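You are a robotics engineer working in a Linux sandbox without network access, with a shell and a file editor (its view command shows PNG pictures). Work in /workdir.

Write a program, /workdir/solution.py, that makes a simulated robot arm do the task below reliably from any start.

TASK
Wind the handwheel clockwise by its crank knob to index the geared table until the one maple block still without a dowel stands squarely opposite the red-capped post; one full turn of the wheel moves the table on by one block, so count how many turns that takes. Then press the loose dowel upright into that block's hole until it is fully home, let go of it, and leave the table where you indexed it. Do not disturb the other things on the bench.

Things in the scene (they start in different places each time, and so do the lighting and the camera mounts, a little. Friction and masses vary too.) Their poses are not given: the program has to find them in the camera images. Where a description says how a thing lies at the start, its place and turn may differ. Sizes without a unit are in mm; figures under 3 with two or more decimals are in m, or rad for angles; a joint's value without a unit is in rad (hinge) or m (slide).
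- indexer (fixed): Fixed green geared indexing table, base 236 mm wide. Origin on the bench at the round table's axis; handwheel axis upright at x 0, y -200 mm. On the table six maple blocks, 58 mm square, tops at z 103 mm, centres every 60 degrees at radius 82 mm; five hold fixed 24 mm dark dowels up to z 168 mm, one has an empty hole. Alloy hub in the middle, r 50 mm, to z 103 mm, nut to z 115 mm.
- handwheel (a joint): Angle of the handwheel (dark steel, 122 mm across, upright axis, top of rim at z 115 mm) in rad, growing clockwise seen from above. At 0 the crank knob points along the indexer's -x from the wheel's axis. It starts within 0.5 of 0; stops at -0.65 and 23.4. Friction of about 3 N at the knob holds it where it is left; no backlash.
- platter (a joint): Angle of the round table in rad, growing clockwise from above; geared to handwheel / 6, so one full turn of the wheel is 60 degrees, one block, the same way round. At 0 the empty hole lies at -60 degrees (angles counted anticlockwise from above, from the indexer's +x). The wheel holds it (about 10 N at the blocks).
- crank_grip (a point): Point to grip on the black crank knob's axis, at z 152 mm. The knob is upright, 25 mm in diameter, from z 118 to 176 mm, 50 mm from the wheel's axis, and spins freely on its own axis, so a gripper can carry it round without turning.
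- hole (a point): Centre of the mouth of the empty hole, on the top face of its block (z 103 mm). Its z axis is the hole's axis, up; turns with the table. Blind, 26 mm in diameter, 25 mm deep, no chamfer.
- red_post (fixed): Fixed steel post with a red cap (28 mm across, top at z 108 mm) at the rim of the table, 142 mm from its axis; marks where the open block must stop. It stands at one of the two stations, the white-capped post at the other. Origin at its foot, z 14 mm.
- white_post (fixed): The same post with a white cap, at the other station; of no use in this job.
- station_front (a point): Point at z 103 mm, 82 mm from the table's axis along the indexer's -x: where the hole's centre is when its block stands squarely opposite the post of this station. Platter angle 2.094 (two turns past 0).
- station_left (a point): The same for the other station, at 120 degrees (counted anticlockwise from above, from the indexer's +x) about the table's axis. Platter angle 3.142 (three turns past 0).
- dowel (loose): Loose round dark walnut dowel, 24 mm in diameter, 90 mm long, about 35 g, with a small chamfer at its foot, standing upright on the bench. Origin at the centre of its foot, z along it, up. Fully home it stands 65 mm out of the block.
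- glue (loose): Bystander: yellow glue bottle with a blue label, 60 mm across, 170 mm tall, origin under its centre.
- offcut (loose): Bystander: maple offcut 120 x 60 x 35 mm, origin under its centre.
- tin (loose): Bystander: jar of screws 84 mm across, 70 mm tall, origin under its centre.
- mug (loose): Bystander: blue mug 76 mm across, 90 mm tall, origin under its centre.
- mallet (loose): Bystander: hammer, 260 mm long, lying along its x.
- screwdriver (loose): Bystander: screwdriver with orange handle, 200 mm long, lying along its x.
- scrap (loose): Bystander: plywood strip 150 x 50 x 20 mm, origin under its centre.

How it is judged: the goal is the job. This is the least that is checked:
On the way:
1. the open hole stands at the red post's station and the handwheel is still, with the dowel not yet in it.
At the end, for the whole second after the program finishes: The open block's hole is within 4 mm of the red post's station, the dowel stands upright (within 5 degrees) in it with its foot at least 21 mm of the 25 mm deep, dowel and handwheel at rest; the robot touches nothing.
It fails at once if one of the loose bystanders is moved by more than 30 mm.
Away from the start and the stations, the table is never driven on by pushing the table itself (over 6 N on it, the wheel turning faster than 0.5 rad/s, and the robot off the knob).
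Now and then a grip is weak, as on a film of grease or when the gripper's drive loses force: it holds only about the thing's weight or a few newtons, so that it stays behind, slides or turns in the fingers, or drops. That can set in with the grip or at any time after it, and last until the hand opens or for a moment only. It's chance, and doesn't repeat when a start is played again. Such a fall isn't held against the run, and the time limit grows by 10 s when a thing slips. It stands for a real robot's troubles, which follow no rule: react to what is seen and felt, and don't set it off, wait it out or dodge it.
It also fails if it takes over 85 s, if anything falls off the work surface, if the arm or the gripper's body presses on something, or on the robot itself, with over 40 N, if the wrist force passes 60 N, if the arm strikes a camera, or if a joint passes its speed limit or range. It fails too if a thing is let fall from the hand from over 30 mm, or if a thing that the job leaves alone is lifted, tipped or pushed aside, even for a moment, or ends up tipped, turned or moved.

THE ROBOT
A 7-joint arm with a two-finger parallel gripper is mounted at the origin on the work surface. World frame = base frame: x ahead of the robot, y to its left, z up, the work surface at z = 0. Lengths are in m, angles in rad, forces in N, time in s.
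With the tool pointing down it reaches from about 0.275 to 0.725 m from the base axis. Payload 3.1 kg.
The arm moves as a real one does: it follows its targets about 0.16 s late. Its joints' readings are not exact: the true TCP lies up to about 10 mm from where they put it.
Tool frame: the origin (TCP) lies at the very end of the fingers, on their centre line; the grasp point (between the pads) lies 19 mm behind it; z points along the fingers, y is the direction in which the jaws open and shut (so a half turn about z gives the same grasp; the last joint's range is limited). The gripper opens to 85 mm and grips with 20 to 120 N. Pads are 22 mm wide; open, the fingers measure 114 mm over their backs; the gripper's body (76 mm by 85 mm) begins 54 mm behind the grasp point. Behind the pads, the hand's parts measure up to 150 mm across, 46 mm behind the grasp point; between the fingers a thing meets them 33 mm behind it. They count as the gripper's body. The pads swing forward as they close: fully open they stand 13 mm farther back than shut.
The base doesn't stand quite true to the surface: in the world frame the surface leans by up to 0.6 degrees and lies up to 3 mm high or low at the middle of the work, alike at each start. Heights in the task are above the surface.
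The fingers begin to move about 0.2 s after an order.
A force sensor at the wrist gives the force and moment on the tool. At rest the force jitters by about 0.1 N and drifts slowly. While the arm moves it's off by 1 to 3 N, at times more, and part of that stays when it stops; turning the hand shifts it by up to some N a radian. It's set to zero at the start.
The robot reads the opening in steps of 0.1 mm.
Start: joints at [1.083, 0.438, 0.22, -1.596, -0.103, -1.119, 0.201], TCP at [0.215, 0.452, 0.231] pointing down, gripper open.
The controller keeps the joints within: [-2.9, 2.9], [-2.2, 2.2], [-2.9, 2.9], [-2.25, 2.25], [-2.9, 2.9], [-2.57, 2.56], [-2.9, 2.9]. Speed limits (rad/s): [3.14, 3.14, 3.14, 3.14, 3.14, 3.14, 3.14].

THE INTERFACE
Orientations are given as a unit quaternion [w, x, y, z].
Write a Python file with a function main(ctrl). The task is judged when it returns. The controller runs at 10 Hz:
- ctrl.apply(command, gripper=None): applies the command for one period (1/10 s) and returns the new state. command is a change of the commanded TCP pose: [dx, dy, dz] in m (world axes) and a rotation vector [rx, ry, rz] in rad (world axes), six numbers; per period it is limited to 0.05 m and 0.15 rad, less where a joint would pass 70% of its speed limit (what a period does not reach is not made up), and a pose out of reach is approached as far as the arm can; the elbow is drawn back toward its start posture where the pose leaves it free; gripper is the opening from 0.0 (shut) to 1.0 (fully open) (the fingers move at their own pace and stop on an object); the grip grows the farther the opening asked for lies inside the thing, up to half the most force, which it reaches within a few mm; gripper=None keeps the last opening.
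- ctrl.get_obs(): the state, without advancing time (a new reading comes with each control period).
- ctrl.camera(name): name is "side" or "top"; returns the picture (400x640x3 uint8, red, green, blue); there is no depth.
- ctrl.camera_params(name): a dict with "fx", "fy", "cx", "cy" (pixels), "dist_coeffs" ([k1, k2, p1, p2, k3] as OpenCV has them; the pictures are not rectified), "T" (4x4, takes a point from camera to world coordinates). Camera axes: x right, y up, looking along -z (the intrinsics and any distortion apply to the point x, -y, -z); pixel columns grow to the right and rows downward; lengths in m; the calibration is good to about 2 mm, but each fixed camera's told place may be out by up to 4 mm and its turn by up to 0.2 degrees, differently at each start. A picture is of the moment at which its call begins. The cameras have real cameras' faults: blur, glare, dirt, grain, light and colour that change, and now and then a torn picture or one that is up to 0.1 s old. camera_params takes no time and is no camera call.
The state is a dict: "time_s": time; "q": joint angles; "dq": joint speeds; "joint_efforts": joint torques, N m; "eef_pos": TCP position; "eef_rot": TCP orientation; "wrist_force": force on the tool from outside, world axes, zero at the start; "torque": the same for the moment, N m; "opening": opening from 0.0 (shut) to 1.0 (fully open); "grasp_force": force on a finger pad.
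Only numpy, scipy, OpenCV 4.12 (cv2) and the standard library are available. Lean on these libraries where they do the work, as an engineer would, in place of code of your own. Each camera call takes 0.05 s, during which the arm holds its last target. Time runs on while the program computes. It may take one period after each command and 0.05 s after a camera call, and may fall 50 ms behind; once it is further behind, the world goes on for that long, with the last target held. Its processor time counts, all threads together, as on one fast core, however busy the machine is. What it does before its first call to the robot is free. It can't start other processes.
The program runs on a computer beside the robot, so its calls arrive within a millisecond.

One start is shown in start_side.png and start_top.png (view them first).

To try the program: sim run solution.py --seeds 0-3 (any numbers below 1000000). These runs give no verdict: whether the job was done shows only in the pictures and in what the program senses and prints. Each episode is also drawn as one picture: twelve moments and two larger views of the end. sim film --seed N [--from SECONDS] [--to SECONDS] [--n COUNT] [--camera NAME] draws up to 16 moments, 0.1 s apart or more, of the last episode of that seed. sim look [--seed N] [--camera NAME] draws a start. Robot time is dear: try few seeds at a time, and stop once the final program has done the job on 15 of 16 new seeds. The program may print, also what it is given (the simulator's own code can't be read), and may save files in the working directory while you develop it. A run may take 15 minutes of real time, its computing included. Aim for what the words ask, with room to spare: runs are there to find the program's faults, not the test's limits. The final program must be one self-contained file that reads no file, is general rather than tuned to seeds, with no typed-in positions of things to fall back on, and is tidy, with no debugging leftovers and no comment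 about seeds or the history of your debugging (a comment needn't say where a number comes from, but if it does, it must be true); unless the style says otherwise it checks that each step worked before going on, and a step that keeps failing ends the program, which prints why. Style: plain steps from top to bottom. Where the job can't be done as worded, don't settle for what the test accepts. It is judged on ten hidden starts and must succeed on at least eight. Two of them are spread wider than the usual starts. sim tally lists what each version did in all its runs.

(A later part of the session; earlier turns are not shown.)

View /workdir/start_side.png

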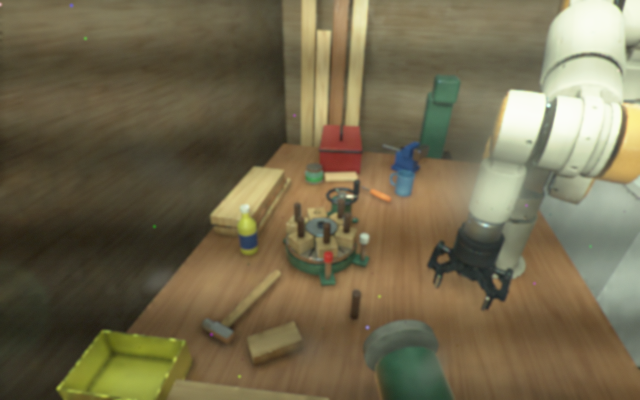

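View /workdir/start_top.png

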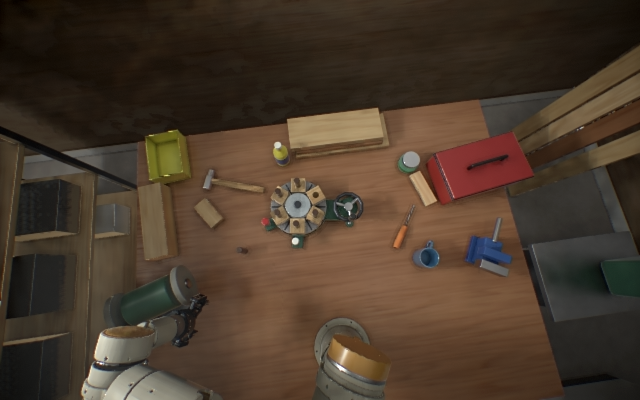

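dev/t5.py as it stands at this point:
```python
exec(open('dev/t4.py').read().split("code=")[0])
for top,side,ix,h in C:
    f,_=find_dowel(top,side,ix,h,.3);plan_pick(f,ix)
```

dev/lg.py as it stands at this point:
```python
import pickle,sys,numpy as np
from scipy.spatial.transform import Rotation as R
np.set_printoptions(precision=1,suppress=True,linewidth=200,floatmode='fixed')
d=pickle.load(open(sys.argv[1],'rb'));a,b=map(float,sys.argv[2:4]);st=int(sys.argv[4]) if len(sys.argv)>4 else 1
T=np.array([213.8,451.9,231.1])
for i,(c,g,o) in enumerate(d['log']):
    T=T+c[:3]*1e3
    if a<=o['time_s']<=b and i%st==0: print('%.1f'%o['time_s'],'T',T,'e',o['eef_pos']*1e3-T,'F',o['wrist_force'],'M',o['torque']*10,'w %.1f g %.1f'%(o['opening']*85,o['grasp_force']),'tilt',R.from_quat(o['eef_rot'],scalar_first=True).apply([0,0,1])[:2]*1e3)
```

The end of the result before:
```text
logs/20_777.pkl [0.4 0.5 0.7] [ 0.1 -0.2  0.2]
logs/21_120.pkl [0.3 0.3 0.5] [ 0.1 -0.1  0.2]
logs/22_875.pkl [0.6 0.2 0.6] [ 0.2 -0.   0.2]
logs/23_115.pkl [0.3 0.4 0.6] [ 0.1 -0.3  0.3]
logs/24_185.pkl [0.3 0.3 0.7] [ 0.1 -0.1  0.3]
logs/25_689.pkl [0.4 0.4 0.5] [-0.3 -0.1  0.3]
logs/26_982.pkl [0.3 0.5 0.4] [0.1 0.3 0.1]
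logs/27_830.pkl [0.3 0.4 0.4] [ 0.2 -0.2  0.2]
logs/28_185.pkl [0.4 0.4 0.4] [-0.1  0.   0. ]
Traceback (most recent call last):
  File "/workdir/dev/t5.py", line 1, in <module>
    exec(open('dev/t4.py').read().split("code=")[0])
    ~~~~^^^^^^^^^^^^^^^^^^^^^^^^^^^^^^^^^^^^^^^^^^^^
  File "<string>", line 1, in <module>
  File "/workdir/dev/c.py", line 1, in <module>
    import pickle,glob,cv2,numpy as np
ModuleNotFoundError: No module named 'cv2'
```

```bash
cd /workdir; python3 dev/t5.py | paste - -; cat dev/src.py dev/tail.py > dev/full.py; sim run dev/full.py --seeds 100,102 | grep -v drawn
```

```text
  dowel [0.47 0.3 ] 0.96 next [ 0.26 -0.4 ] 0.32	  plan [90. 90.] 0.045382637887472835 0.25541139395877077
  dowel [0.55 0.35] 0.97 next [ 0.32 -0.32] 0.53	  plan [90. 90.] 0.1827950658190075 0.3721991965483046
  dowel [0.37 0.39] 0.72 next [0.36 0.35] 0.53	  plan [90. 90.] 0.22602606960765292 0.4349332665140073
  dowel [0.57 0.37] 0.88 next [ 0.32 -0.28] 0.47	  plan [90. 90.] 0.11658054682284864 0.30938445850257257
  dowel [0.6  0.28] 0.71 next [ 0.27 -0.35] 0.38	  plan [90. 90.] 0.04280404599330567 0.22759103571972583
  dowel [0.44 0.35] 0.91 next [0.52 0.43] 0.49	  plan [90. 90.] 0.21328463061753253 0.42074299440863444
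  dowel [0.47 0.44] 0.73 next [ 0.33 -0.37] 0.55	  plan [90. 90.] 0.147653914908881 0.357391772001207
  dowel [0.59 0.26] 0.72 next [ 0.34 -0.39] 0.3	  plan [90. 90.] 0.04154823572727939 0.21414129409697408
  dowel [0.57 0.44] 0.99 next [0.56 0.49] 0.49	  plan [90. 90.] 0.24663660251124586 0.4328821297383097
  dowel [0.44 0.46] 0.95 next [0.55 0.44] 0.58	  plan [90. 90.] 0.25187432463628606 0.454749374605667
  dowel [0.33 0.27] 0.57 next [ 0.23 -0.38] 0.36	  plan [90. 90.] 0.06262425553390626 0.2528695167573269
  dowel [0.58 0.33] 0.96 next [ 0.3  -0.33] 0.42	  plan [90. 90.] 0.138923424198004 0.3379540101314588
  dowel [0.57 0.44] 0.99 next [0.56 0.49] 0.47	  plan [90. 90.] 0.24656848483556237 0.4327589190304797
  dowel [0.47 0.44] 0.75 next [0.52 0.27] 0.3	  plan [90. 90.] 0.14780818720129066 0.35754842924992
  dowel [0.44 0.35] 0.91 next [0.52 0.42] 0.48	  plan [90. 90.] 0.21284889297944593 0.4202833572445963
  dowel [0.33 0.28] 0.44 next [0.33 0.32] 0.29	  plan [90. 90.] 0.06833760921796293 0.25662142521249587
  dowel [0.58 0.33] 0.96 next [0.2  0.59] 0.32	  plan [90. 90.] 0.14136488872611164 0.34107712662169987
  dowel [0.44 0.46] 0.95 next [0.55 0.44] 0.59	  plan [90. 90.] 0.2514405686937395 0.45446605061629414
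  dowel [0.4  0.28] 0.9 next [0.52 0.48] 0.47	  plan [90. 90.] 0.15263087331903136 0.36332813378365947
  dowel [0.33 0.3 ] 0.41 next [0.56 0.46] 0.29	  plan [90. 90.] 0.07956406043497029 0.2641401720902182
  dowel [0.52 0.25] 0.86 next [0.55 0.44] 0.54	  plan [90. 90.] 0.04142558248396382 0.22945463455903303
  dowel [0.51 0.25] 0.88 next [0.5  0.51] 0.36	  plan [90. 90.] 0.05506236862398933 0.2656992119006734
  dowel [0.47 0.3 ] 0.96 next [0.46 0.34] 0.29	  plan [90. 90.] 0.04557790900210996 0.2555305352607607
  dowel [0.39 0.3 ] 0.91 next [0.52 0.48] 0.49	  plan [90. 90.] 0.1696569180283567 0.3803067255994817
  dowel [0.33 0.3 ] 0.41 next [0.56 0.47] 0.29	  plan [90. 90.] 0.08096492851717489 0.26483825823362317
  dowel [0.44 0.46] 0.95 next [0.55 0.44] 0.59	  plan [90. 90.] 0.25162519056112204 0.4546458446519833
  dowel [0.51 0.37] 0.87 next [0.53 0.43] 0.35	  plan [90. 90.] 0.13815989239990797 0.34911587483113377
  dowel [0.53 0.26] 0.86 next [0.51 0.44] 0.32	  plan [90. 90.] 0.16810900891286354 0.35111008116529296
  dowel [0.43 0.34] 0.98 next [0.51 0.48] 0.56	  plan [90. 90.] 0.15913502784393432 0.3639141558481188
  dowel [0.56 0.33] 0.86 next [0.55 0.43] 0.51	  plan [90. 90.] 0.07889786692142581 0.28578925391957655
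  dowel [0.39 0.25] 0.85 next [0.4  0.21] 0.4	  plan [90. 90.] 0.0699730340170346 0.2712829539829247
  dowel [0.53 0.26] 0.87 next [0.51 0.44] 0.31	  plan [90. 90.] 0.16805240088128623 0.3508724499411391
  dowel [0.57 0.3 ] 0.61 next [0.22 0.58] 0.32	  plan [120.  90.] -0.0012911448505785756 0.16201692711405613
  dowel [0.37 0.39] 0.71 next [0.37 0.35] 0.45	  plan [90. 90.] 0.2267174575547204 0.4357777315603108
  dowel [0.57 0.36] 0.87 next [0.56 0.4 ] 0.38	  plan [90. 90.] 0.11646201183843764 0.3090912987150511
  dowel [0.6  0.28] 0.69 next [0.58 0.44] 0.34	  plan [90. 90.] 0.04242455909276883 0.2277404282292536
  dowel [0.59 0.26] 0.71 next [0.2  0.61] 0.31	  plan [90. 90.] 0.042031127328018475 0.21459121335280532
seed 100: ran (61.3 s, 0.15 s of it while the program computed)
  peaks (forces smoothed over 0.04 s; joint_speed as a share of its limit): {'wrist_N': 26.49, 'joint_speed': 0.48}
  printed:
      bare [ 0.025 -0.577 -0.706 -0.514 -0.482 -0.468]
    The open block is 1.99 turns from the red post.
      pinch t 7.4 off -5.4 w 31.9 push -3.4 g 1.7
      pinch t 10.2 off -11.1 w 46.5 push -1.9 g 0.8
      wound 12.50 of 12.53 t 20.7
      wheel err 0.004 t 23.3 [0.01  0.009 0.   ]
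    The hole is 0.0 mm from the red post's station.
      dowel [0.42 0.43] 0.65 next [0.415 0.47 ] 0.37
      pinch t 28.8 off -0.6 w 24.5 push -4.1 g 2.1
      pinch t 33.9 off -0.5 w 23.5 push 1.4 g 13.3
      shift [9.914 9.305 0.   ] 34.7
      plan [90. 90.] 0.14585817081582605 0.35093037076262473
      squeeze t 38.8 w 22.6 g 58.6
      squeeze t 41.3 w 22.6 g 58.6
      bottom t 52.6 turn 0.7 walls 0 [  0.096   0.167 -26.845] [-2.816  0.563 12.074]
    Done: the dowel is home, within 0.2 mm of its neighbour's height.
    LOG /workdir/logs/30_357.pkl
seed 102: ran (65.27 s, 0.22 s of it while the program computed)
  peaks (forces smoothed over 0.04 s; joint_speed as a share of its limit): {'wrist_N': 27.31, 'joint_speed': 0.45}
  printed:
      bare [ 0.03  -0.416 -0.486 -0.409 -0.349 -0.359]
    The open block is 2.99 turns from the red post.
      pinch t 7.6 off -4.0 w 29.3 push -2.8 g 1.3
      pinch t 12.1 off -0.1 w 24.6 push -2.4 g 10.5
      wound 18.68 of 18.81 t 26.1
      wheel err -0.052 t 28.7 [ 0.005 -0.001  0.   ]
    The hole is 0.7 mm from the red post's station.
      dowel [0.57  0.295] 0.61 next [0.215 0.58 ] 0.33
      pinch t 34.4 off -1.7 w 24.5 push -3.7 g 1.7
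      pinch t 39.7 off -2.4 w 29.7 push -2.2 g 1.1
      shift [4.05  2.149 0.   ] 40.4667
      plan [120.  90.] -0.0016381233210737613 0.16209113269232417
      squeeze t 44.2 w 22.3 g 59.0
      squeeze t 46.7 w 22.3 g 58.6
      bottom t 56.9 turn 0.7 walls 0 [ -0.169   0.313 -24.17 ] [-2.65   0.706  9.62 ]
    Done: the dowel is home, within 0.2 mm of its neighbour's height.
    LOG /workdir/logs/31_374.pkl
2 run
```

```bash
cd /workdir; python3 dev/lg.py logs/31_374.pkl 42 49 3 | cut -c1-120; sed -i 's/jaw + np.pi \/ 2, width=0.053)/jaw + np.pi \/ 2, width=0.058)/; s/(0.07, 0.056) if room/(0.078, 0.056) if room/' dev/src.py; grep -v '#DBG' dev/src.py > solution.py; sim run solution.py --seeds 200-207 | grep -v -e drawn -e printed
```

```text
42.2 T [571.6 298.4 125.0] e [-0.1  0.0  3.8] F [ 0.8 -0.1 -0.7] M [-0.2 -0.1  0.0] w 58.0 g 0.0 tilt [-2.7  0.3]
42.5 T [571.6 298.4 112.6] e [ 1.4 -0.0 10.1] F [-0.2 -0.2  0.3] M [-0.4 -0.1 -0.1] w 58.0 g 0.0 tilt [ 4.0 -1.6]
42.8 T [571.6 298.4  87.7] e [-0.1  1.4 12.3] F [ 0.0 -0.1 -0.8] M [ 0.0 -0.1 -0.1] w 58.0 g 0.0 tilt [ 0.6 -1.1]
43.1 T [571.6 298.4  68.4] e [0.0 1.3 7.7] F [-0.3 -0.3 -0.3] M [-0.2 -0.1 -0.1] w 58.0 g 0.0 tilt [-0.6  0.4]
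43.4 T [571.6 298.4  67.0] e [ 1.0 -0.5  0.7] F [ 0.3  0.5 -0.1] M [-0.1 -0.1  0.1] w 58.0 g 0.0 tilt [ 1.2 -1.2]
43.7 T [571.6 298.4  67.0] e [ 1.4 -1.9  0.2] F [-0.0  0.4  0.2] M [-0.2 -0.1 -0.1] w 39.0 g 0.0 tilt [ 1.6 -3.0]
44.0 T [571.6 298.4  67.0] e [ 0.7 -0.8 -0.5] F [ 0.3 -0.1 -0.2] M [-0.3 -0.2 -0.1] w 25.5 g 0.0 tilt [ 0.2 -1.9]
44.3 T [571.6 298.4  67.0] e [ 0.9 -0.6 -0.4] F [0.0 0.1 7.2] M [ 0.1  1.1 -0.0] w 22.3 g 59.0 tilt [ 0.6 -1.7]
44.6 T [571.6 298.4  67.0] e [ 0.1 -0.7 -1.4] F [ 0.3  0.2 -0.1] M [-0.1 -0.3  0.0] w 45.9 g 0.0 tilt [-1.2 -2.2]
44.9 T [571.6 298.4  67.0] e [ 0.2 -0.5 -1.5] F [ 0.5 -0.2  0.2] M [-0.2 -0.0 -0.1] w 46.0 g 0.0 tilt [-0.9 -2.1]
45.2 T [571.6 298.4  67.0] e [ 0.4 -0.8 -1.4] F [ 0.3 -0.5 -0.3] M [-0.3 -0.1 -0.1] w 46.0 g 0.0 tilt [-0.5 -1.2]
45.5 T [571.6 298.4  67.0] e [ 1.2 -0.2 -1.3] F [1.5 1.4 1.1] M [ 0.1 -0.0  0.1] w 46.0 g 0.0 tilt [1.7 1.6]
45.8 T [571.6 298.4  67.0] e [ 2.0  0.6 -1.2] F [-0.7  0.5 -1.1] M [-0.2 -0.0  0.0] w 46.0 g 0.0 tilt [3.6 4.6]
46.1 T [571.6 298.4  67.0] e [ 2.1  0.3 -1.1] F [-0.2 -0.1 -0.1] M [-0.1  0.0  0.0] w 46.0 g 0.0 tilt [3.3 5.1]
46.4 T [571.6 298.4  67.0] e [ 2.1 -2.4  0.1] F [ 0.0 -0.5 -0.2] M [-0.1 -0.2 -0.0] w 31.5 g 0.0 tilt [2.4 0.9]
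46.7 T [571.6 298.4  67.0] e [ 1.6 -0.5  2.2] F [-0.1 -0.7 -0.3] M [-0.1 -0.3 -0.0] w 22.3 g 58.6 tilt [3.7 1.0]
47.0 T [571.6 298.4  79.0] e [ 0.3 -0.3 -7.3] F [-0.2 -0.5 -0.2] M [-0.1 -0.1 -0.0] w 22.3 g 58.6 tilt [-1.0  0.9]
47.3 T [571.6 298.4  89.2] e [ 0.7 -0.3 -5.0] F [ 0.2 -0.3 -0.2] M [-0.2 -0.2 -0.1] w 22.3 g 58.6 tilt [0.2 1.0]
47.6 T [571.6 298.4 118.1] e [  0.4  -0.6 -16.4] F [0.2 0.0 0.2] M [ 0.1 -0.2  0.1] w 22.3 g 58.6 tilt [-0.4  0.2]
47.9 T [571.6 298.4 131.0] e [ 1.3 -0.2 -5.0] F [ 0.0 -0.5  0.2] M [-0.0 -0.1  0.1] w 22.3 g 58.6 tilt [2.5 1.7]
48.2 T [571.6 298.4 186.6] e [  0.9  -3.2 -32.9] F [ 1.1 -0.2  0.1] M [-0.6 -0.3  0.1] w 22.3 g 58.6 tilt [-0.6 -3.5]
48.5 T [571.6 298.4 254.1] e [  0.9  -0.4 -31.6] F [ 1.7 -0.3  0.0] M [-0.1  0.0  0.1] w 22.3 g 58.6 tilt [ 3.1 -2.1]
48.8 T [570.0 294.9 270.0] e [ 2.7  4.0 -2.2] F [ 0.2 -0.6  0.2] M [-0.2 -0.5 -0.0] w 22.3 g 58.6 tilt [5.6 0.9]
seed 200: ran (61.85 s, 0.2 s of it while the program computed)
  peaks (forces smoothed over 0.04 s; joint_speed as a share of its limit): {'wrist_N': 27.26, 'joint_speed': 0.49}
    The open block is 1.93 turns from the red post.
    The hole is 0.1 mm from the red post's station.
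    Done: the dowel is home, within 0.1 mm of its neighbour's height.
seed 201: ran (71.06 s, 0.21 s of it while the program computed)
  peaks (forces smoothed over 0.04 s; joint_speed as a share of its limit): {'wrist_N': 27.14, 'joint_speed': 0.51}
    The open block is 2.98 turns from the red post.
    The hole is 0.0 mm from the red post's station.
    Done: the dowel is home, within 0.2 mm of its neighbour's height.
seed 202: ran (65.75 s, 0.2 s of it while the program computed)
  peaks (forces smoothed over 0.04 s; joint_speed as a share of its limit): {'wrist_N': 26.94, 'joint_speed': 0.55}
    The open block is 2.98 turns from the red post.
    The hole is 0.7 mm from the red post's station.
    Done: the dowel is home, within 0.2 mm of its neighbour's height.
seed 203: ran (61.26 s, 0.21 s of it while the program computed)
  peaks (forces smoothed over 0.04 s; joint_speed as a share of its limit): {'wrist_N': 27.29, 'joint_speed': 0.48}
    The open block is 1.95 turns from the red post.
    The hole is 0.4 mm from the red post's station.
    Done: the dowel is home, within 0.0 mm of its neighbour's height.
seed 204: ran (65.98 s, 0.23 s of it while the program computed)
  peaks (forces smoothed over 0.04 s; joint_speed as a share of its limit): {'wrist_N': 25.82, 'joint_speed': 0.48}
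    The open block is 2.05 turns from the red post.
    The hole is 1.7 mm from the red post's station.
    The grip went weak; setting the dowel down and gripping again.
    Done: the dowel is home, within 0.0 mm of its neighbour's height.
seed 205: ran (65.55 s, 0.2 s of it while the program computed)
  peaks (forces smoothed over 0.04 s; joint_speed as a share of its limit): {'wrist_N': 26.88, 'joint_speed': 0.55}
    The open block is 3.03 turns from the red post.
    The hole is 0.2 mm from the red post's station.
    Done: the dowel is home, within 0.1 mm of its neighbour's height.
seed 206: ran (66.41 s, 0.16 s of it while the program computed)
  peaks (forces smoothed over 0.04 s; joint_speed as a share of its limit): {'wrist_N': 25.85, 'joint_speed': 0.51}
    The open block is 2.96 turns from the red post.
    The hole is 0.3 mm from the red post's station.
    Done: the dowel is home, within 0.1 mm of its neighbour's height.
seed 207: ran (66.27 s, 0.22 s of it while the program computed)
  peaks (forces smoothed over 0.04 s; joint_speed as a share of its limit): {'wrist_N': 25.97, 'joint_speed': 0.51}
    The open block is 3.00 turns from the red post.
    The hole is 0.1 mm from the red post's station.
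    Done: the dowel is home, within 0.2 mm of its neighbour's height.
8 run
```

```bash
cd /workdir; python3 - <<'E'
import pickle,glob,numpy as np
from scipy.spatial.transform import Rotation as R
np.set_printoptions(precision=1,suppress=True,linewidth=200)
for f in sorted(glob.glob('logs/2[0-7]_*')+glob.glob('logs/3[01]_*')+glob.glob('logs/[2-5]_*')):
    L=pickle.load(open(f,'rb'))['log'];P=np.array([o['eef_pos'] for c,g,o in L]);G=np.array([o['grasp_force'] for c,g,o in L])
    on=[i for i in range(1,len(L)) if G[i]>5 and G[i-1]<=5 and P[i,2]<.08]
    off=[i for i in range(on[0],len(L)) if G[i]<1][0]
    ax=R.from_quat(L[on[0]][2]['eef_rot'],scalar_first=True).apply([0,1,0])
    j=on[1]
    print(f,'at grip %.1f'%((P[j]-P[off-1])@ax*1e3),(P[j-6:j+(12 if f[6]=='_' else 2)]-P[off-1])@ax*1e3)
E
```

```text
logs/20_777.pkl at grip 0.2 [-0.9  0.8  3.3  2.4  1.1  0.7  0.2 -0.1]
logs/21_120.pkl at grip 0.2 [0.9 2.4 3.8 2.3 1.2 0.7 0.2 0. ]
logs/22_875.pkl at grip 0.5 [-3.8 -1.8  1.6  0.7  0.2  0.4  0.5  0.6]
logs/23_115.pkl at grip -0.4 [-1.1  0.1  3.2  1.6  0.2 -0.2 -0.4 -0.4]
logs/24_185.pkl at grip 0.4 [-3.9 -1.9  1.4  0.8  0.3  0.3  0.4  0.5]
logs/25_689.pkl at grip 0.5 [-3.2 -1.2  1.6  0.9  0.4  0.5  0.5  0.5]
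logs/26_982.pkl at grip -0.4 [-1.1  0.1  3.3  1.7  0.3 -0.2 -0.4 -0.3]
logs/27_830.pkl at grip 0.2 [-0.3  1.4  3.4  1.9  1.   0.6  0.2 -0.1]
logs/2_284.pkl at grip 0.3 [-3.6 -2.   0.9  0.8  0.3  0.2  0.3  0.4  0.5  0.6  0.5  0.3  0.1  0.1  0.   0.   0.   0. ]
logs/30_357.pkl at grip 0.7 [-3.  -3.1 -1.   1.8  0.9  0.5  0.7  0.8]
logs/31_374.pkl at grip 0.2 [-0.2 -0.2  1.1  3.3  2.1  0.6  0.2  0.2]
logs/3_449.pkl at grip -0.7 [ 2.2  1.9  3.1  1.5  0.2 -0.3 -0.7 -1.2 -1.1 -0.7 -0.6 -0.4 -0.4 -0.3 -0.3 -0.3 -0.3 -0.3]
logs/4_628.pkl at grip 0.3 [-0.3  1.2  3.8  2.4  0.8  0.3  0.3  0.3  0.4  0.5  0.5  0.3  0.1  0.1  0.1  0.   0.  -0. ]
logs/5_654.pkl at grip 0.3 [-4.3 -1.7  1.   0.6  0.1  0.1  0.3  0.4  0.6  0.4  0.2  0.1  0.  -0.  -0.  -0.  -0.1 -0.1]
```

```bash
cd /workdir; sim run solution.py --seeds 208-215 | grep -v -e drawn -e printed; ls -t pics | head -3
```

```bash
cd /workdir; sed -n '1,30p;325,620p' solution.py; wc -l solution.py
```

```text
seed 208: ran (65.49 s, 0.14 s of it while the program computed)
  peaks (forces smoothed over 0.04 s; joint_speed as a share of its limit): {'wrist_N': 25.64, 'joint_speed': 0.51}
    The open block is 3.04 turns from the red post.
    The hole is 1.4 mm from the red post's station.
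    Done: the dowel is home, within 0.2 mm of its neighbour's height.
seed 209: ran (63.84 s, 0.19 s of it while the program computed)
  peaks (forces smoothed over 0.04 s; joint_speed as a share of its limit): {'wrist_N': 28.14, 'joint_speed': 0.48}
    The open block is 2.05 turns from the red post.
    The hole is 0.0 mm from the red post's station.
    The grip went weak; setting the dowel down and gripping again.
    Done: the dowel is home, within 0.1 mm of its neighbour's height.
seed 210: ran (60.97 s, 0.12 s of it while the program computed)
  peaks (forces smoothed over 0.04 s; joint_speed as a share of its limit): {'wrist_N': 28.18, 'joint_speed': 0.49}
    The open block is 2.01 turns from the red post.
    The hole is 0.1 mm from the red post's station.
    Done: the dowel is home, within 0.1 mm of its neighbour's height.
seed 211: ran (61.63 s, 0.18 s of it while the program computed)
  peaks (forces smoothed over 0.04 s; joint_speed as a share of its limit): {'wrist_N': 25.69, 'joint_speed': 0.48}
    The open block is 1.97 turns from the red post.
    The hole is 0.0 mm from the red post's station.
    Done: the dowel is home, within 0.1 mm of its neighbour's height.
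seed 212: ran (65.65 s, 0.2 s of it while the program computed)
  peaks (forces smoothed over 0.04 s; joint_speed as a share of its limit): {'wrist_N': 26.77, 'joint_speed': 0.52}
    The open block is 2.99 turns from the red post.
    The hole is 1.2 mm from the red post's station.
    Done: the dowel is home, within 0.2 mm of its neighbour's height.
seed 213: ran (67.07 s, 0.22 s of it while the program computed)
  peaks (forces smoothed over 0.04 s; joint_speed as a share of its limit): {'wrist_N': 28.22, 'joint_speed': 0.48}
    The open block is 2.02 turns from the red post.
    The hole is 0.0 mm from the red post's station.
    The grip went weak; setting the dowel down and gripping again.
    Done: the dowel is home, within 0.0 mm of its neighbour's height.
seed 214: ran (65.96 s, 0.21 s of it while the program computed)
  peaks (forces smoothed over 0.04 s; joint_speed as a share of its limit): {'wrist_N': 26.86, 'joint_speed': 0.54}
    The open block is 2.97 turns from the red post.
    The hole is 0.0 mm from the red post's station.
    Done: the dowel is home, within 0.1 mm of its neighbour's height.
seed 215: ran (63.45 s, 0.2 s of it while the program computed)
  peaks (forces smoothed over 0.04 s; joint_speed as a share of its limit): {'wrist_N': 26.66, 'joint_speed': 0.48}
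    The open block is 1.98 turns from the red post.
    The hole is 0.4 mm from the red post's station.
    The grip went weak; setting the dowel down and gripping again.
    Done: the dowel is home, within 0.0 mm of its neighbour's height.
8 run
film_73_215.png
film_73_214.png
film_73_213.png
```

```text
"""Index the geared table with its handwheel, then press the loose dowel into the open block.

The cameras say roughly where things are. The arm's own position is uncertain by about a
centimetre, so the fingers feel for the crank knob and for the two fixed dowels beside the hole.
"""
import cv2
import numpy as np
from scipy.optimize import minimize
from scipy.spatial.transform import Rotation

# Dimensions from the task description, in m and rad.
BASE_RADIUS, BLOCK_RADIUS, BLOCK_TOP, HOLE_DEPTH = 0.118, 0.082, 0.103, 0.025
WHEEL_DISTANCE, WHEEL_RADIUS, WHEEL_TOP, GEAR = 0.200, 0.061, 0.115, 6
CRANK_RADIUS, KNOB_WIDTH = 0.050, 0.025
POST_DISTANCE, POST_RADIUS, POST_TOP = 0.142, 0.014, 0.108
DOWEL_WIDTH, DOWEL_LENGTH, PEG_TOP = 0.024, 0.090, 0.168  # a peg is one of the five fixed dowels
HOLE_AT_ZERO, STATIONS = np.radians(-60), np.radians([180, 120])
STROKE = 0.085

# Working choices. Heights are those of the TCP.
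MIN_REACH, MAX_REACH = 0.26, 0.74
TRAVEL_Z, HOVER_Z = 0.23, 0.195
KNOB_Z, PEG_Z = 0.141, 0.145
WHEEL_TOLERANCE = 0.13  # 1.8 mm at the hole
WEAK_GRIP = 25  # N; a sound grip on the dowel has about twice this
TIME_LIMIT = 85
UP = np.array([0.0, 0.0, 1.0])


class Failure(Exception):

    def rise(self, z=TRAVEL_Z, speed=0.3):
        if z > self.target[2]:
            self.move(at_height(self.target, z), speed=speed)


def lower_around(arm, z):
    """Go down around something with open fingers; back off if they land on it."""
    zero, start = arm.wait(1), arm.target
    for s in eased((start[2] - z) / 0.09):
        arm.step(at_height(start, start[2] + s * (z - start[2])))
        if arm.force[2] - zero[2] > 6:
            arm.step(arm.position + 0.02 * UP)
            raise Failure("the fingers landed on something")


def pinch(arm, diameter):
    """Close slowly until a pad meets an upright pin; returns the pin's place along the jaws' line."""
    zero = arm.wait(3)
    opening, axis = arm.width, heading(arm.jaw)
    for width in np.arange(opening - 0.0013, diameter - 0.006, -0.0013):
        arm.step(width=width)
        push, pad = (arm.force - zero) @ axis, arm.obs["grasp_force"]
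        if pad > 0.7 or abs(push) > 6:
            pin = arm.position + np.sign(push) * (arm.width - diameter) / 2 * axis
            arm.wait(3, width=opening)
            return at_height(pin, arm.target[2])
        if pad < 0.1:  # untouched, so any change is the wrist sensor's drift
            zero = (zero + arm.force) / 2
    arm.wait(4, width=opening)
    raise Failure("the fingers found nothing to feel")


def touch_down(arm, lowest):
    """Creep down until something pushes back, and ease off; returns the TCP's height there, or None."""
    zero = arm.wait(2)
    while arm.target[2] > lowest:
        arm.step(arm.target - 0.0007 * UP)
        if arm.force[2] - zero[2] > 4:
            height = arm.position[2]
            arm.step(at_height(arm.target, height + 0.002))
            return height
    return None


# ---------------------------------------------------------------- the steps of the job

def look(arm):
    """Draw the arm back out of both cameras' way and take their views."""
    arm.rise()
    park = at_height(0.42 * heading(-1.0), TRAVEL_Z)
    arm.move(park, easy_jaw(arm.jaw, park))
    arm.wait(1)
    return View(arm.ctrl, "top"), View(arm.ctrl, "side")


def grip_knob(arm, knob, crank, feel):
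    """Grip the knob across the crank, if asked after feeling for it both ways; returns its place."""
    jaw = easy_jaw(crank, knob, np.pi / 2)
    arm.move(at_height(knob, TRAVEL_Z), jaw if feel else jaw + np.pi / 2, width=0.078)
    arm.move(at_height(knob, HOVER_Z))
    lower_around(arm, KNOB_Z)
    if feel:
        arm.wait(1, width=0.063)
        arm.move(pinch(arm, KNOB_WIDTH), jaw + np.pi / 2, width=0.058)
        arm.move(pinch(arm, KNOB_WIDTH))
    arm.wait(7, width=KNOB_WIDTH - 0.0015)
    if not arm.holds(KNOB_WIDTH):
        raise Failure("the knob is not between the pads")
    return at_height(arm.target, 0)


def wind(arm, axis, angle):
    """Carry the knob clockwise round the axis, yielding outward and upward; returns the angle covered."""
    zero, sag = arm.wait(2), arm.target[2] - arm.position[2]
    start = bearing(arm.target - axis)
    rate, ramp = 0.17, 0.025  # rad per period, and its change per period
    done, speed, push = 0.0, 0.0, np.zeros(3)
    while done != angle and arm.holds(KNOB_WIDTH) and np.linalg.norm(arm.force - zero) < 42:
        push += 0.6 * (arm.force - zero - push)
        left = angle - done
        allowed = np.interp(np.linalg.norm(push), [10, 25], [rate, rate / 2])
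        speed = min(allowed, speed + ramp, np.sqrt(1.5 * ramp * abs(left)))
        done = angle if abs(left) <= speed else done + np.sign(left) * speed
        radius = CRANK_RADIUS + 0.0002 * push @ heading(bearing(arm.position - axis))
        height = arm.position[2] + sag + 0.00012 * push[2]
        arm.step(at_height(axis + radius * heading(start - done), height))
    covered = done + wrap(start - done - bearing(arm.position - axis))
    arm.wait(4)
    return covered


def index_table(arm, indexer, wheel, goal):
    """Wind until the cameras show the wheel at the goal.

    Returns the wheel's angle, the shift from the top camera's places to the arm's, and the last views."""
    shift, proven = np.zeros(3), False
    for _ in range(4):
        crank = indexer.crank_bearing(wheel)
        seen = indexer.wheel_axis + CRANK_RADIUS * heading(crank)
        try:
            felt = grip_knob(arm, seen + shift, crank, feel=not proven) - seen
            covered = wind(arm, indexer.wheel_axis + felt, goal - wheel)
            wheel += covered
            if covered > 2:  # the knob stayed in hand, so it was felt in the right place
                shift, proven = felt, True
        except Failure as failure:
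            print(f"Winding: {failure}.")
        arm.wait(4, width=0.068)
        top, side = look(arm)
        wheel = read_wheel(top, indexer, wheel)
        if abs(wheel - goal) < WHEEL_TOLERANCE:
            return wheel, shift, top, side
        print(f"The wheel is {goal - wheel:+.2f} rad from its goal; taking the knob again.")
    raise Failure("the handwheel could not be wound to the red post's station")


def feel_hole(arm, blocks, shift):
    """The hole's place as the arm has it: it lies one block spacing from the peg on either side."""
    lines, distances = [], []
    for peg in blocks[[1, -1]]:
        line = heading(bearing(blocks[0] - peg))
        arm.move(at_height(peg + shift, HOVER_Z), easy_jaw(bearing(line), peg), width=0.058)
        lower_around(arm, PEG_Z)
        arm.wait(1, width=0.044)
        felt = pinch(arm, DOWEL_WIDTH)
        shift = shift + ((felt - peg - shift) @ line) * line
        lines.append(line[:2])
        distances.append(felt @ line + BLOCK_RADIUS)
        arm.rise(HOVER_Z)
    return at_height(np.linalg.solve(lines, distances), 0)


def squeeze(arm):
    """Close gently on the dowel; True if it is then firmly held."""
    for width in np.arange(arm.width - 0.01, DOWEL_WIDTH, -0.0045):
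        arm.step(width=width)
    arm.wait(4, width=DOWEL_WIDTH - 0.003)
    return arm.holds(DOWEL_WIDTH) and arm.obs["grasp_force"] > WEAK_GRIP


def plan_pick(foot, indexer):
    """The first jaw heading, the quarter turn to the second, the opening and the TCP's height for the pick.

    The hand's sweep keeps clear of the indexer; where it is tight, the hand stays higher and narrower.
    Given room, the first squeeze is along y, which the cameras see worst."""
    def room(jaw, turn):
        sweep = heading(jaw + np.linspace(0, turn, 10))
        spine = foot + np.linspace(-0.055, 0.055, 7)[:, None, None] * sweep
        return min(np.linalg.norm(spine - centre, axis=-1).min() - radius for centre, radius in indexer.footprint)

    ample = 0.04
    choices = [(jaw, turn) for jaw in np.radians(np.arange(0, 180, 5)) for turn in (np.pi / 2, -np.pi / 2)]
    jaw, turn = max(choices, key=lambda choice: min(room(*choice), ample) + 0.002 * np.sin(choice[0]))
    opening, grip_z = (0.078, 0.056) if room(jaw, turn) > 0.03 else (0.058, 0.067)
    return easy_jaw(jaw, foot, turn), turn, opening, grip_z


def pick_dowel(arm, foot, jaw, turn, opening, grip_z):
    """Centre the standing dowel between the pads by squeezing it crosswise, then lift it."""
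    arm.move(at_height(foot, arm.target[2]), jaw, width=opening)
    arm.move(at_height(foot, min(arm.target[2], 0.125)))
    lower_around(arm, grip_z)

    caught = squeeze(arm)
    for next_jaw in (jaw + turn, jaw, jaw + turn):
        arm.wait(3 if caught else 5, width=0.046 if caught else opening + 0.006)
        arm.move(arm.target, next_jaw)
        caught_before, caught = caught, squeeze(arm)
        if caught and caught_before:
            break
    else:
        raise Failure("the fingers do not catch the dowel")

    for _ in range(4):
        while arm.target[2] < grip_z + 0.02 and arm.obs["grasp_force"] > WEAK_GRIP:
            arm.step(arm.target + 0.004 * UP)
        if arm.obs["grasp_force"] > WEAK_GRIP:
            break
        print("The grip went weak; setting the dowel down and gripping again.")
        arm.step(at_height(arm.target, arm.position[2]))
        touch_down(arm, grip_z)
        arm.wait(4, width=0.046)
        arm.move(at_height(arm.target, grip_z))
        squeeze(arm)
    arm.rise(grip_z + 0.06, speed=0.15)
    if not arm.holds(DOWEL_WIDTH):
        raise Failure("the dowel did not come up with the hand")


def carry(arm, place, grip_z):
    """Take the held dowel over everything on the table to above a place."""
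    clear = grip_z + PEG_TOP + 0.035
    arm.rise(clear, speed=0.25)
    arm.move(at_height(place, clear), speed=0.3)
    if not arm.holds(DOWEL_WIDTH):
        raise Failure("the dowel slipped out of the fingers")
    if arm.obs["grasp_force"] < WEAK_GRIP:
        print("The grip is weak, but the dowel is still in hand.")


def insert(arm, hole, grip_z):
    """Lower the held dowel to the hole's bottom; if it lands on the block, slide it along a spiral.

    The dowel may have slid down in the fingers. So the slow part begins high, and a stop
    with walls felt round it also counts as the bottom."""
    mouth = at_height(hole, BLOCK_TOP + grip_z)
    arm.move(mouth + 0.018 * UP, speed=0.15)
    zero, aim = arm.wait(3), arm.target
    pitch = 0.0016 / (2 * np.pi)  # of the spiral, in m per rad
    turn, walls, lowest = 0.0, 0, np.inf
    give_up = arm.obs["time_s"] + 20
    while pitch * turn < 0.0045 and arm.obs["time_s"] < give_up:
        if not arm.holds(DOWEL_WIDTH):
            raise Failure("the dowel slipped out of the fingers")
        push, height = arm.force - zero, arm.position[2]
        sideways, depth = np.linalg.norm(push[:2]), mouth[2] - height
        if height < lowest - 0.001:
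            lowest, walls = height, 0
        on_bottom = push[2] > 5 and (depth > 0.7 * HOLE_DEPTH or walls >= 5)
        if on_bottom or depth > HOLE_DEPTH + 0.004:
            arm.step(at_height(arm.target, height + 0.001))
            return
        if turn == 0 and depth < -0.003 and push[2] < 2 and sideways < 3:  # in the air: trim aim and sensor
            aim = aim + 0.15 * at_height(mouth - arm.position, 0)
            zero = zero + 0.15 * at_height(push, 0)
        elif sideways > max(2, push[2]):  # against the hole's wall: give way
            aim = aim + 0.00006 * at_height(push, 0)
            walls += push[2] > 2 and sideways > 4
        elif push[2] > 2:  # resting on something: search
            turn += min(0.7, 0.0008 / (pitch * turn + 1e-4))
        descent = 0.0007 if push[2] < 1.5 else min(0.00006 * (6 - push[2]), 0.0003)
        z = height + 0.001 if push[2] > 20 else arm.target[2] - descent
        arm.step(at_height(aim + pitch * turn * heading(turn), z))
    raise Failure("the dowel does not enter the hole")


def put_back(arm, foot, grip_z):
    """Stand the held dowel on the bench again, so that it can be gripped afresh."""
    carry(arm, foot, grip_z)
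    arm.move(at_height(foot, grip_z + 0.025), speed=0.2)
    touch_down(arm, grip_z - 0.012)
    arm.wait(4, width=0.046)


def press_on(arm, place):
    """Press on a dowel's head with shut fingers; returns the TCP's height there."""
    arm.move(at_height(place, HOVER_Z), width=0)
    arm.move(at_height(place, PEG_TOP + 0.013), speed=0.1)
    height = touch_down(arm, PEG_TOP - 0.012)
    arm.rise(HOVER_Z)
    if height is None:
        raise Failure("there is no dowel where one should stand")
    return height


def job(arm):
    # 1. Find the indexer and the red post, and count the turns.
    top = View(arm.ctrl, "top")
    indexer = find_indexer(top)
    wheel = read_wheel(top, indexer, 0.0)
    bare = [bareness(top, block) for block in indexer.blocks(wheel)]
    if bare[0] < max(bare) - 0.2:
        raise Failure("the open block is not where the handwheel's angle puts it")
    goal = GEAR * ((HOLE_AT_ZERO - red_station(top, indexer)) % (2 * np.pi))
    print(f"The open block is {(goal - wheel) / (2 * np.pi):.2f} turns from the red post.")

    # 2. Wind the open block round to it, and find the loose dowel while the arm is out of the way.
    wheel, shift, top, side = index_table(arm, indexer, wheel, goal)
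    print(f"The hole is {1000 * BLOCK_RADIUS * abs(wheel - goal) / GEAR:.1f} mm from the red post's station.")
    blocks = indexer.blocks(wheel)
    align_side_view(side, blocks)
    foot, fit = find_dowel(top, side, indexer, arm.position, least_fit=0.3)

    # 3. Feel exactly where the hole is.
    hole = feel_hole(arm, blocks, shift)
    shift = hole - at_height(blocks[0], 0)

    # 4. Fetch the dowel and put it in. The shift is mostly the arm's own error, so it swings with the arm.
    for _ in range(3):
        swung = Rotation.from_rotvec((bearing(foot) - bearing(hole)) * UP).apply(shift)
        jaw, turn, opening, grip_z = plan_pick(foot, indexer)
        try:
            pick_dowel(arm, foot + swung, jaw, turn, opening, grip_z)
            carry(arm, hole, grip_z)
            insert(arm, hole, grip_z)
            break
        except Failure as failure:
            print(f"Placing the dowel: {failure}.")
        if arm.holds(DOWEL_WIDTH):
            put_back(arm, foot + swung, grip_z)
        else:
            arm.wait(4, width=opening)
            top, side = look(arm)
            align_side_view(side, blocks)
            foot, _ = find_dowel(top, side, indexer, arm.position, least_fit=0.75 * fit)
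642 solution.py
```

```bash
cd /workdir; python3 - <<'E'
import glob,cv2,numpy as np
L=[]
for s in range(200,216):
    im=cv2.imread(sorted(glob.glob(f'pics/film_*_{s}.png'))[-1])
    c=cv2.resize(im[840:1040,770:1010],None,fx=2,fy=2,interpolation=cv2.INTER_CUBIC);cv2.putText(c,str(s),(5,25),0,.8,(0,255,255),2);L.append(c)
cv2.imwrite('dev/a.png',np.vstack([np.hstack(L[i:i+4]) for i in range(0,16,4)]))
E
cat > dev/f2.py <<'E'

_ins=insert; S=[0]
def insert(arm,hole,z):
    S[0]+=1
    _ins(arm,hole+(S[0]==1)*np.array([0,.009,0]),z)
E
cat solution.py dev/f2.py > dev/e4.py; sim run dev/e4.py --seeds 17; sim tally; grep -n -i -e DBG -e seed -e 'open(' solution.py
```

View /workdir/dev/a.png

```text
seed 17: ran (83.28 s, 0.13 s of it while the program computed)
  peaks (forces smoothed over 0.04 s; joint_speed as a share of its limit): {'wrist_N': 26.91, 'joint_speed': 0.49}
  printed:
    The open block is 1.93 turns from the red post.
    The hole is 0.2 mm from the red post's station.
    Placing the dowel: the dowel does not enter the hole.
    The dowel was lowered to the hole's bottom; no time is left to check its height.
seed 17 drawn, picture: /workdir/pics/film_74_17.png
1 run
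versions 1-4: 21 runs
version 5, dev/e2.py: 2 runs, on seeds 1-2; peak wrist force 29 N, highest fall 0 mm, largest shift of a thing to be left alone 0 mm
version 6, dev/e3.py: 1 runs, on seeds 2; peak wrist force 28 N, highest fall 0 mm, largest shift of a thing to be left alone 0 mm
version 7, dev/full.py: 8 runs, on seeds 5-12; peak wrist force 30 N, highest fall 0 mm, largest shift of a thing to be left alone 0 mm
version 8, dev/e3.py: 3 runs, on seeds 9-11; peak wrist force 54 N, highest fall 0 mm, largest shift of a thing to be left alone 0 mm
version 9, dev/full.py: 8 runs, on seeds 9,11-17; peak wrist force 30 N, highest fall 0 mm, largest shift of a thing to be left alone 0 mm
version 10, dev/e3.py: 1 runs, on seeds 14; peak wrist force 27 N, highest fall 0 mm, largest shift of a thing to be left alone 0 mm
version 11, dev/e4.py: 1 runs, on seeds 17; peak wrist force 27 N, highest fall 0 mm, largest shift of a thing to be left alone 0 mm
version 12, solution.py: 8 runs, on seeds 100-107; peak wrist force 62 N, highest fall 0 mm, largest shift of a thing to be left alone 0 mm
version 13, dev/full.py: 2 runs, on seeds 100,102; peak wrist force 62 N, highest fall 0 mm, largest shift of a thing to be left alone 0 mm
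version 14, dev/full.py: 2 runs, on seeds 100,102; peak wrist force 27 N, highest fall 0 mm, largest shift of a thing to be left alone 0 mm
version 15, solution.py as it stands: 16 runs, on seeds 200-215; peak wrist force 28 N, highest fall 0 mm, largest shift of a thing to be left alone 0 mm
version 16, dev/e4.py: 1 runs, on seeds 17; peak wrist force 27 N, highest fall 0 mm, largest shift of a thing to be left alone 0 mm
```

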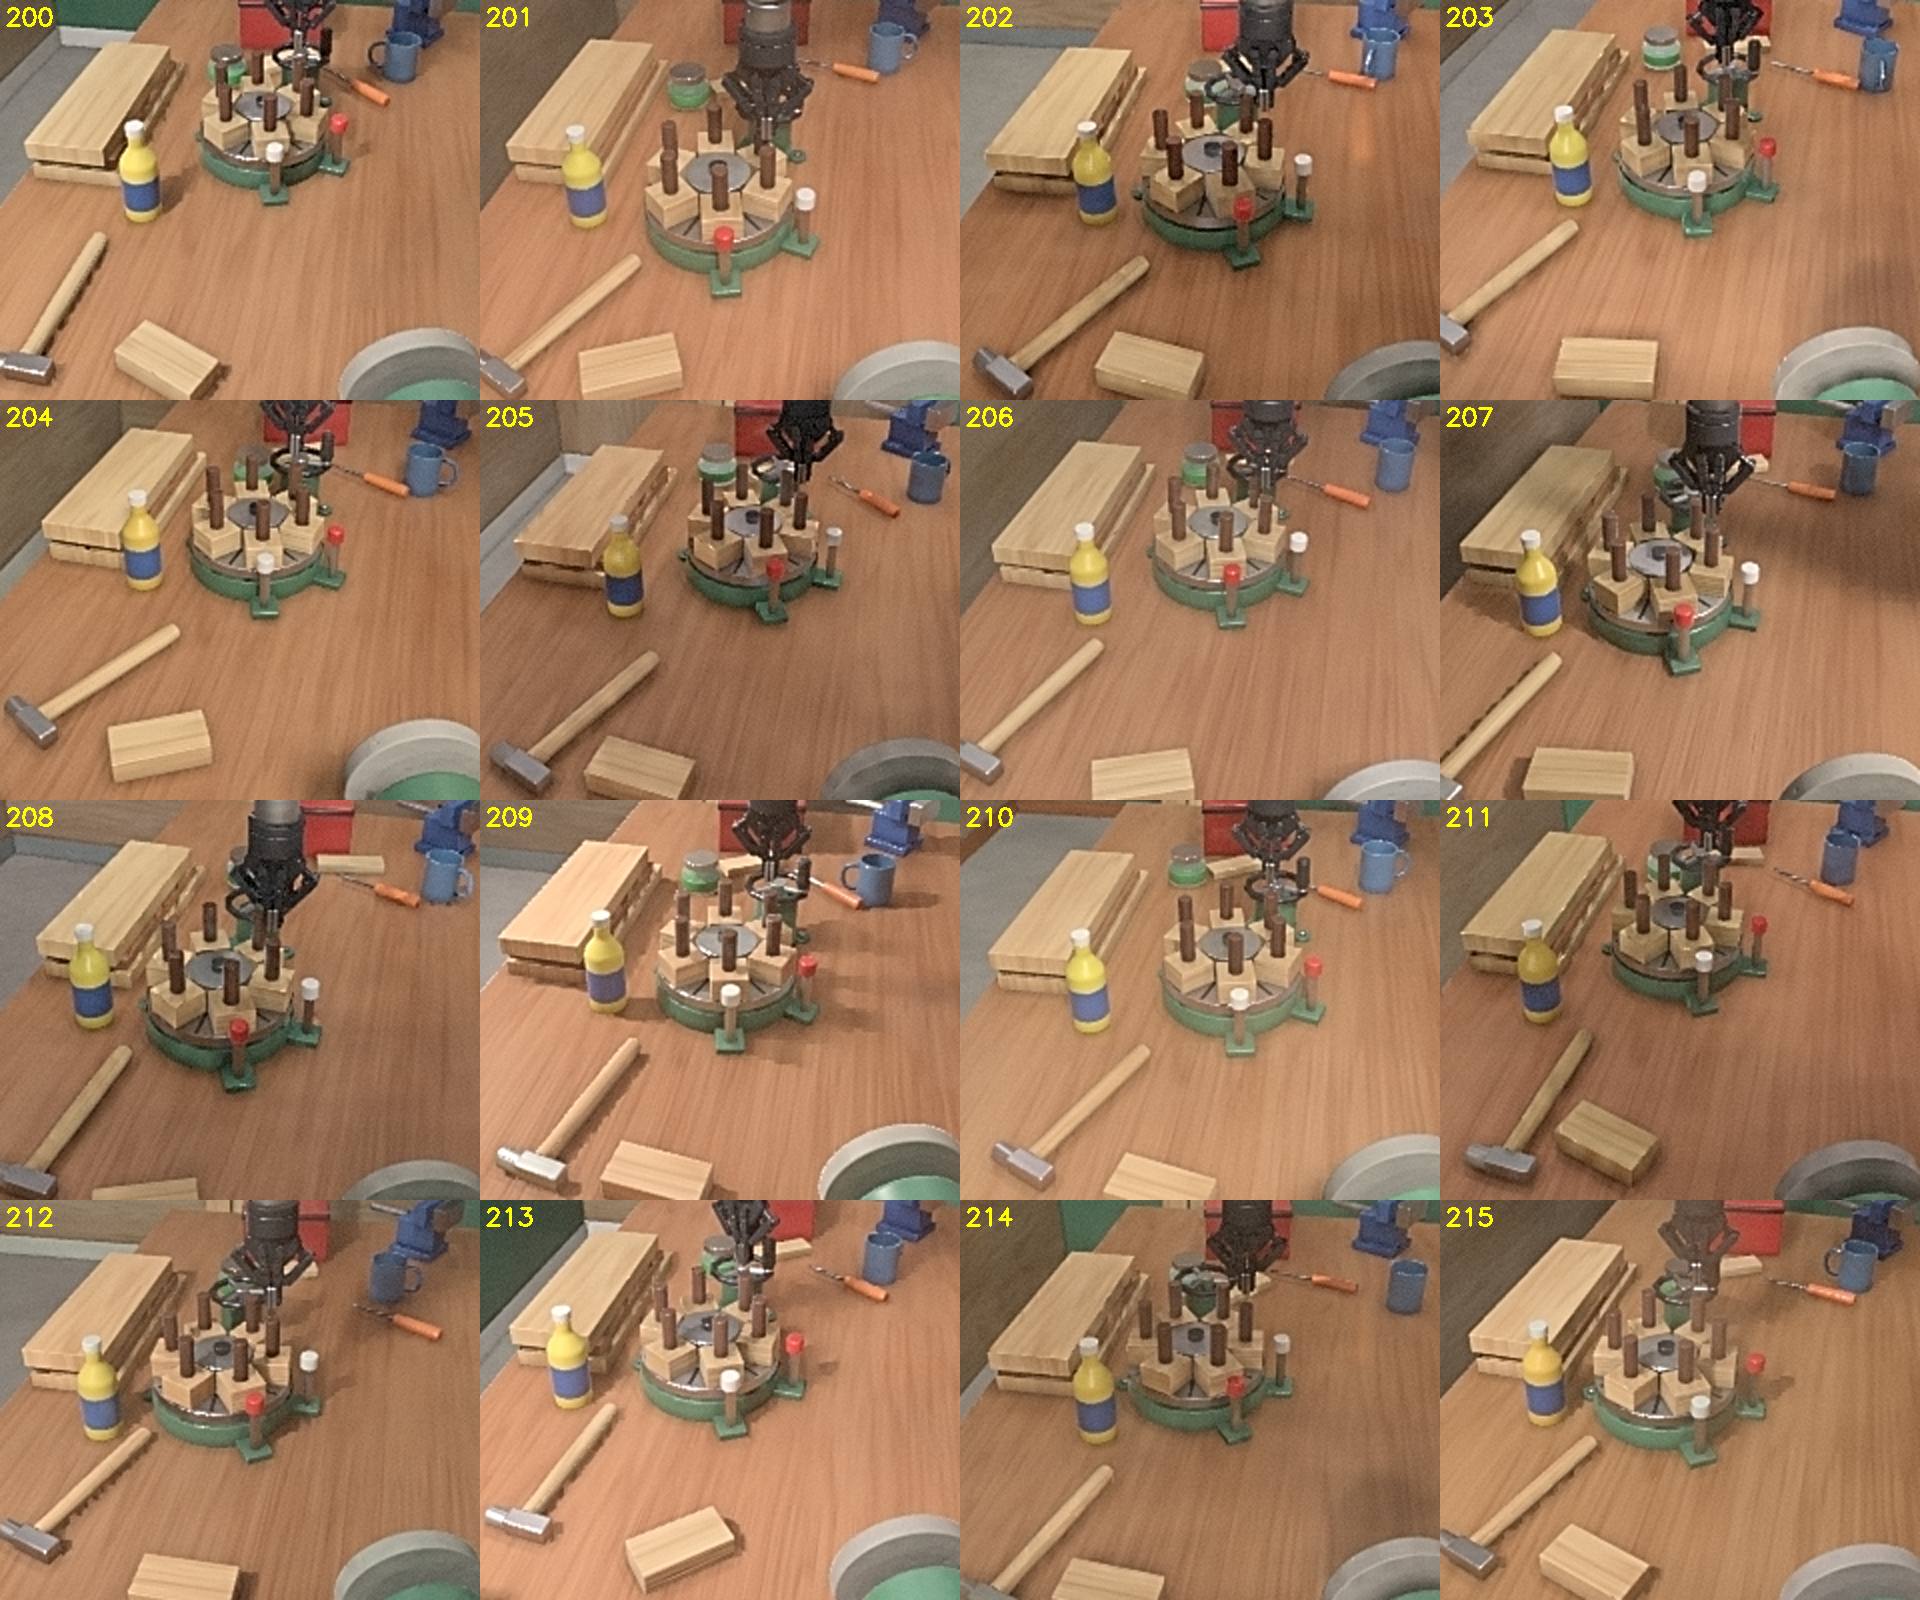

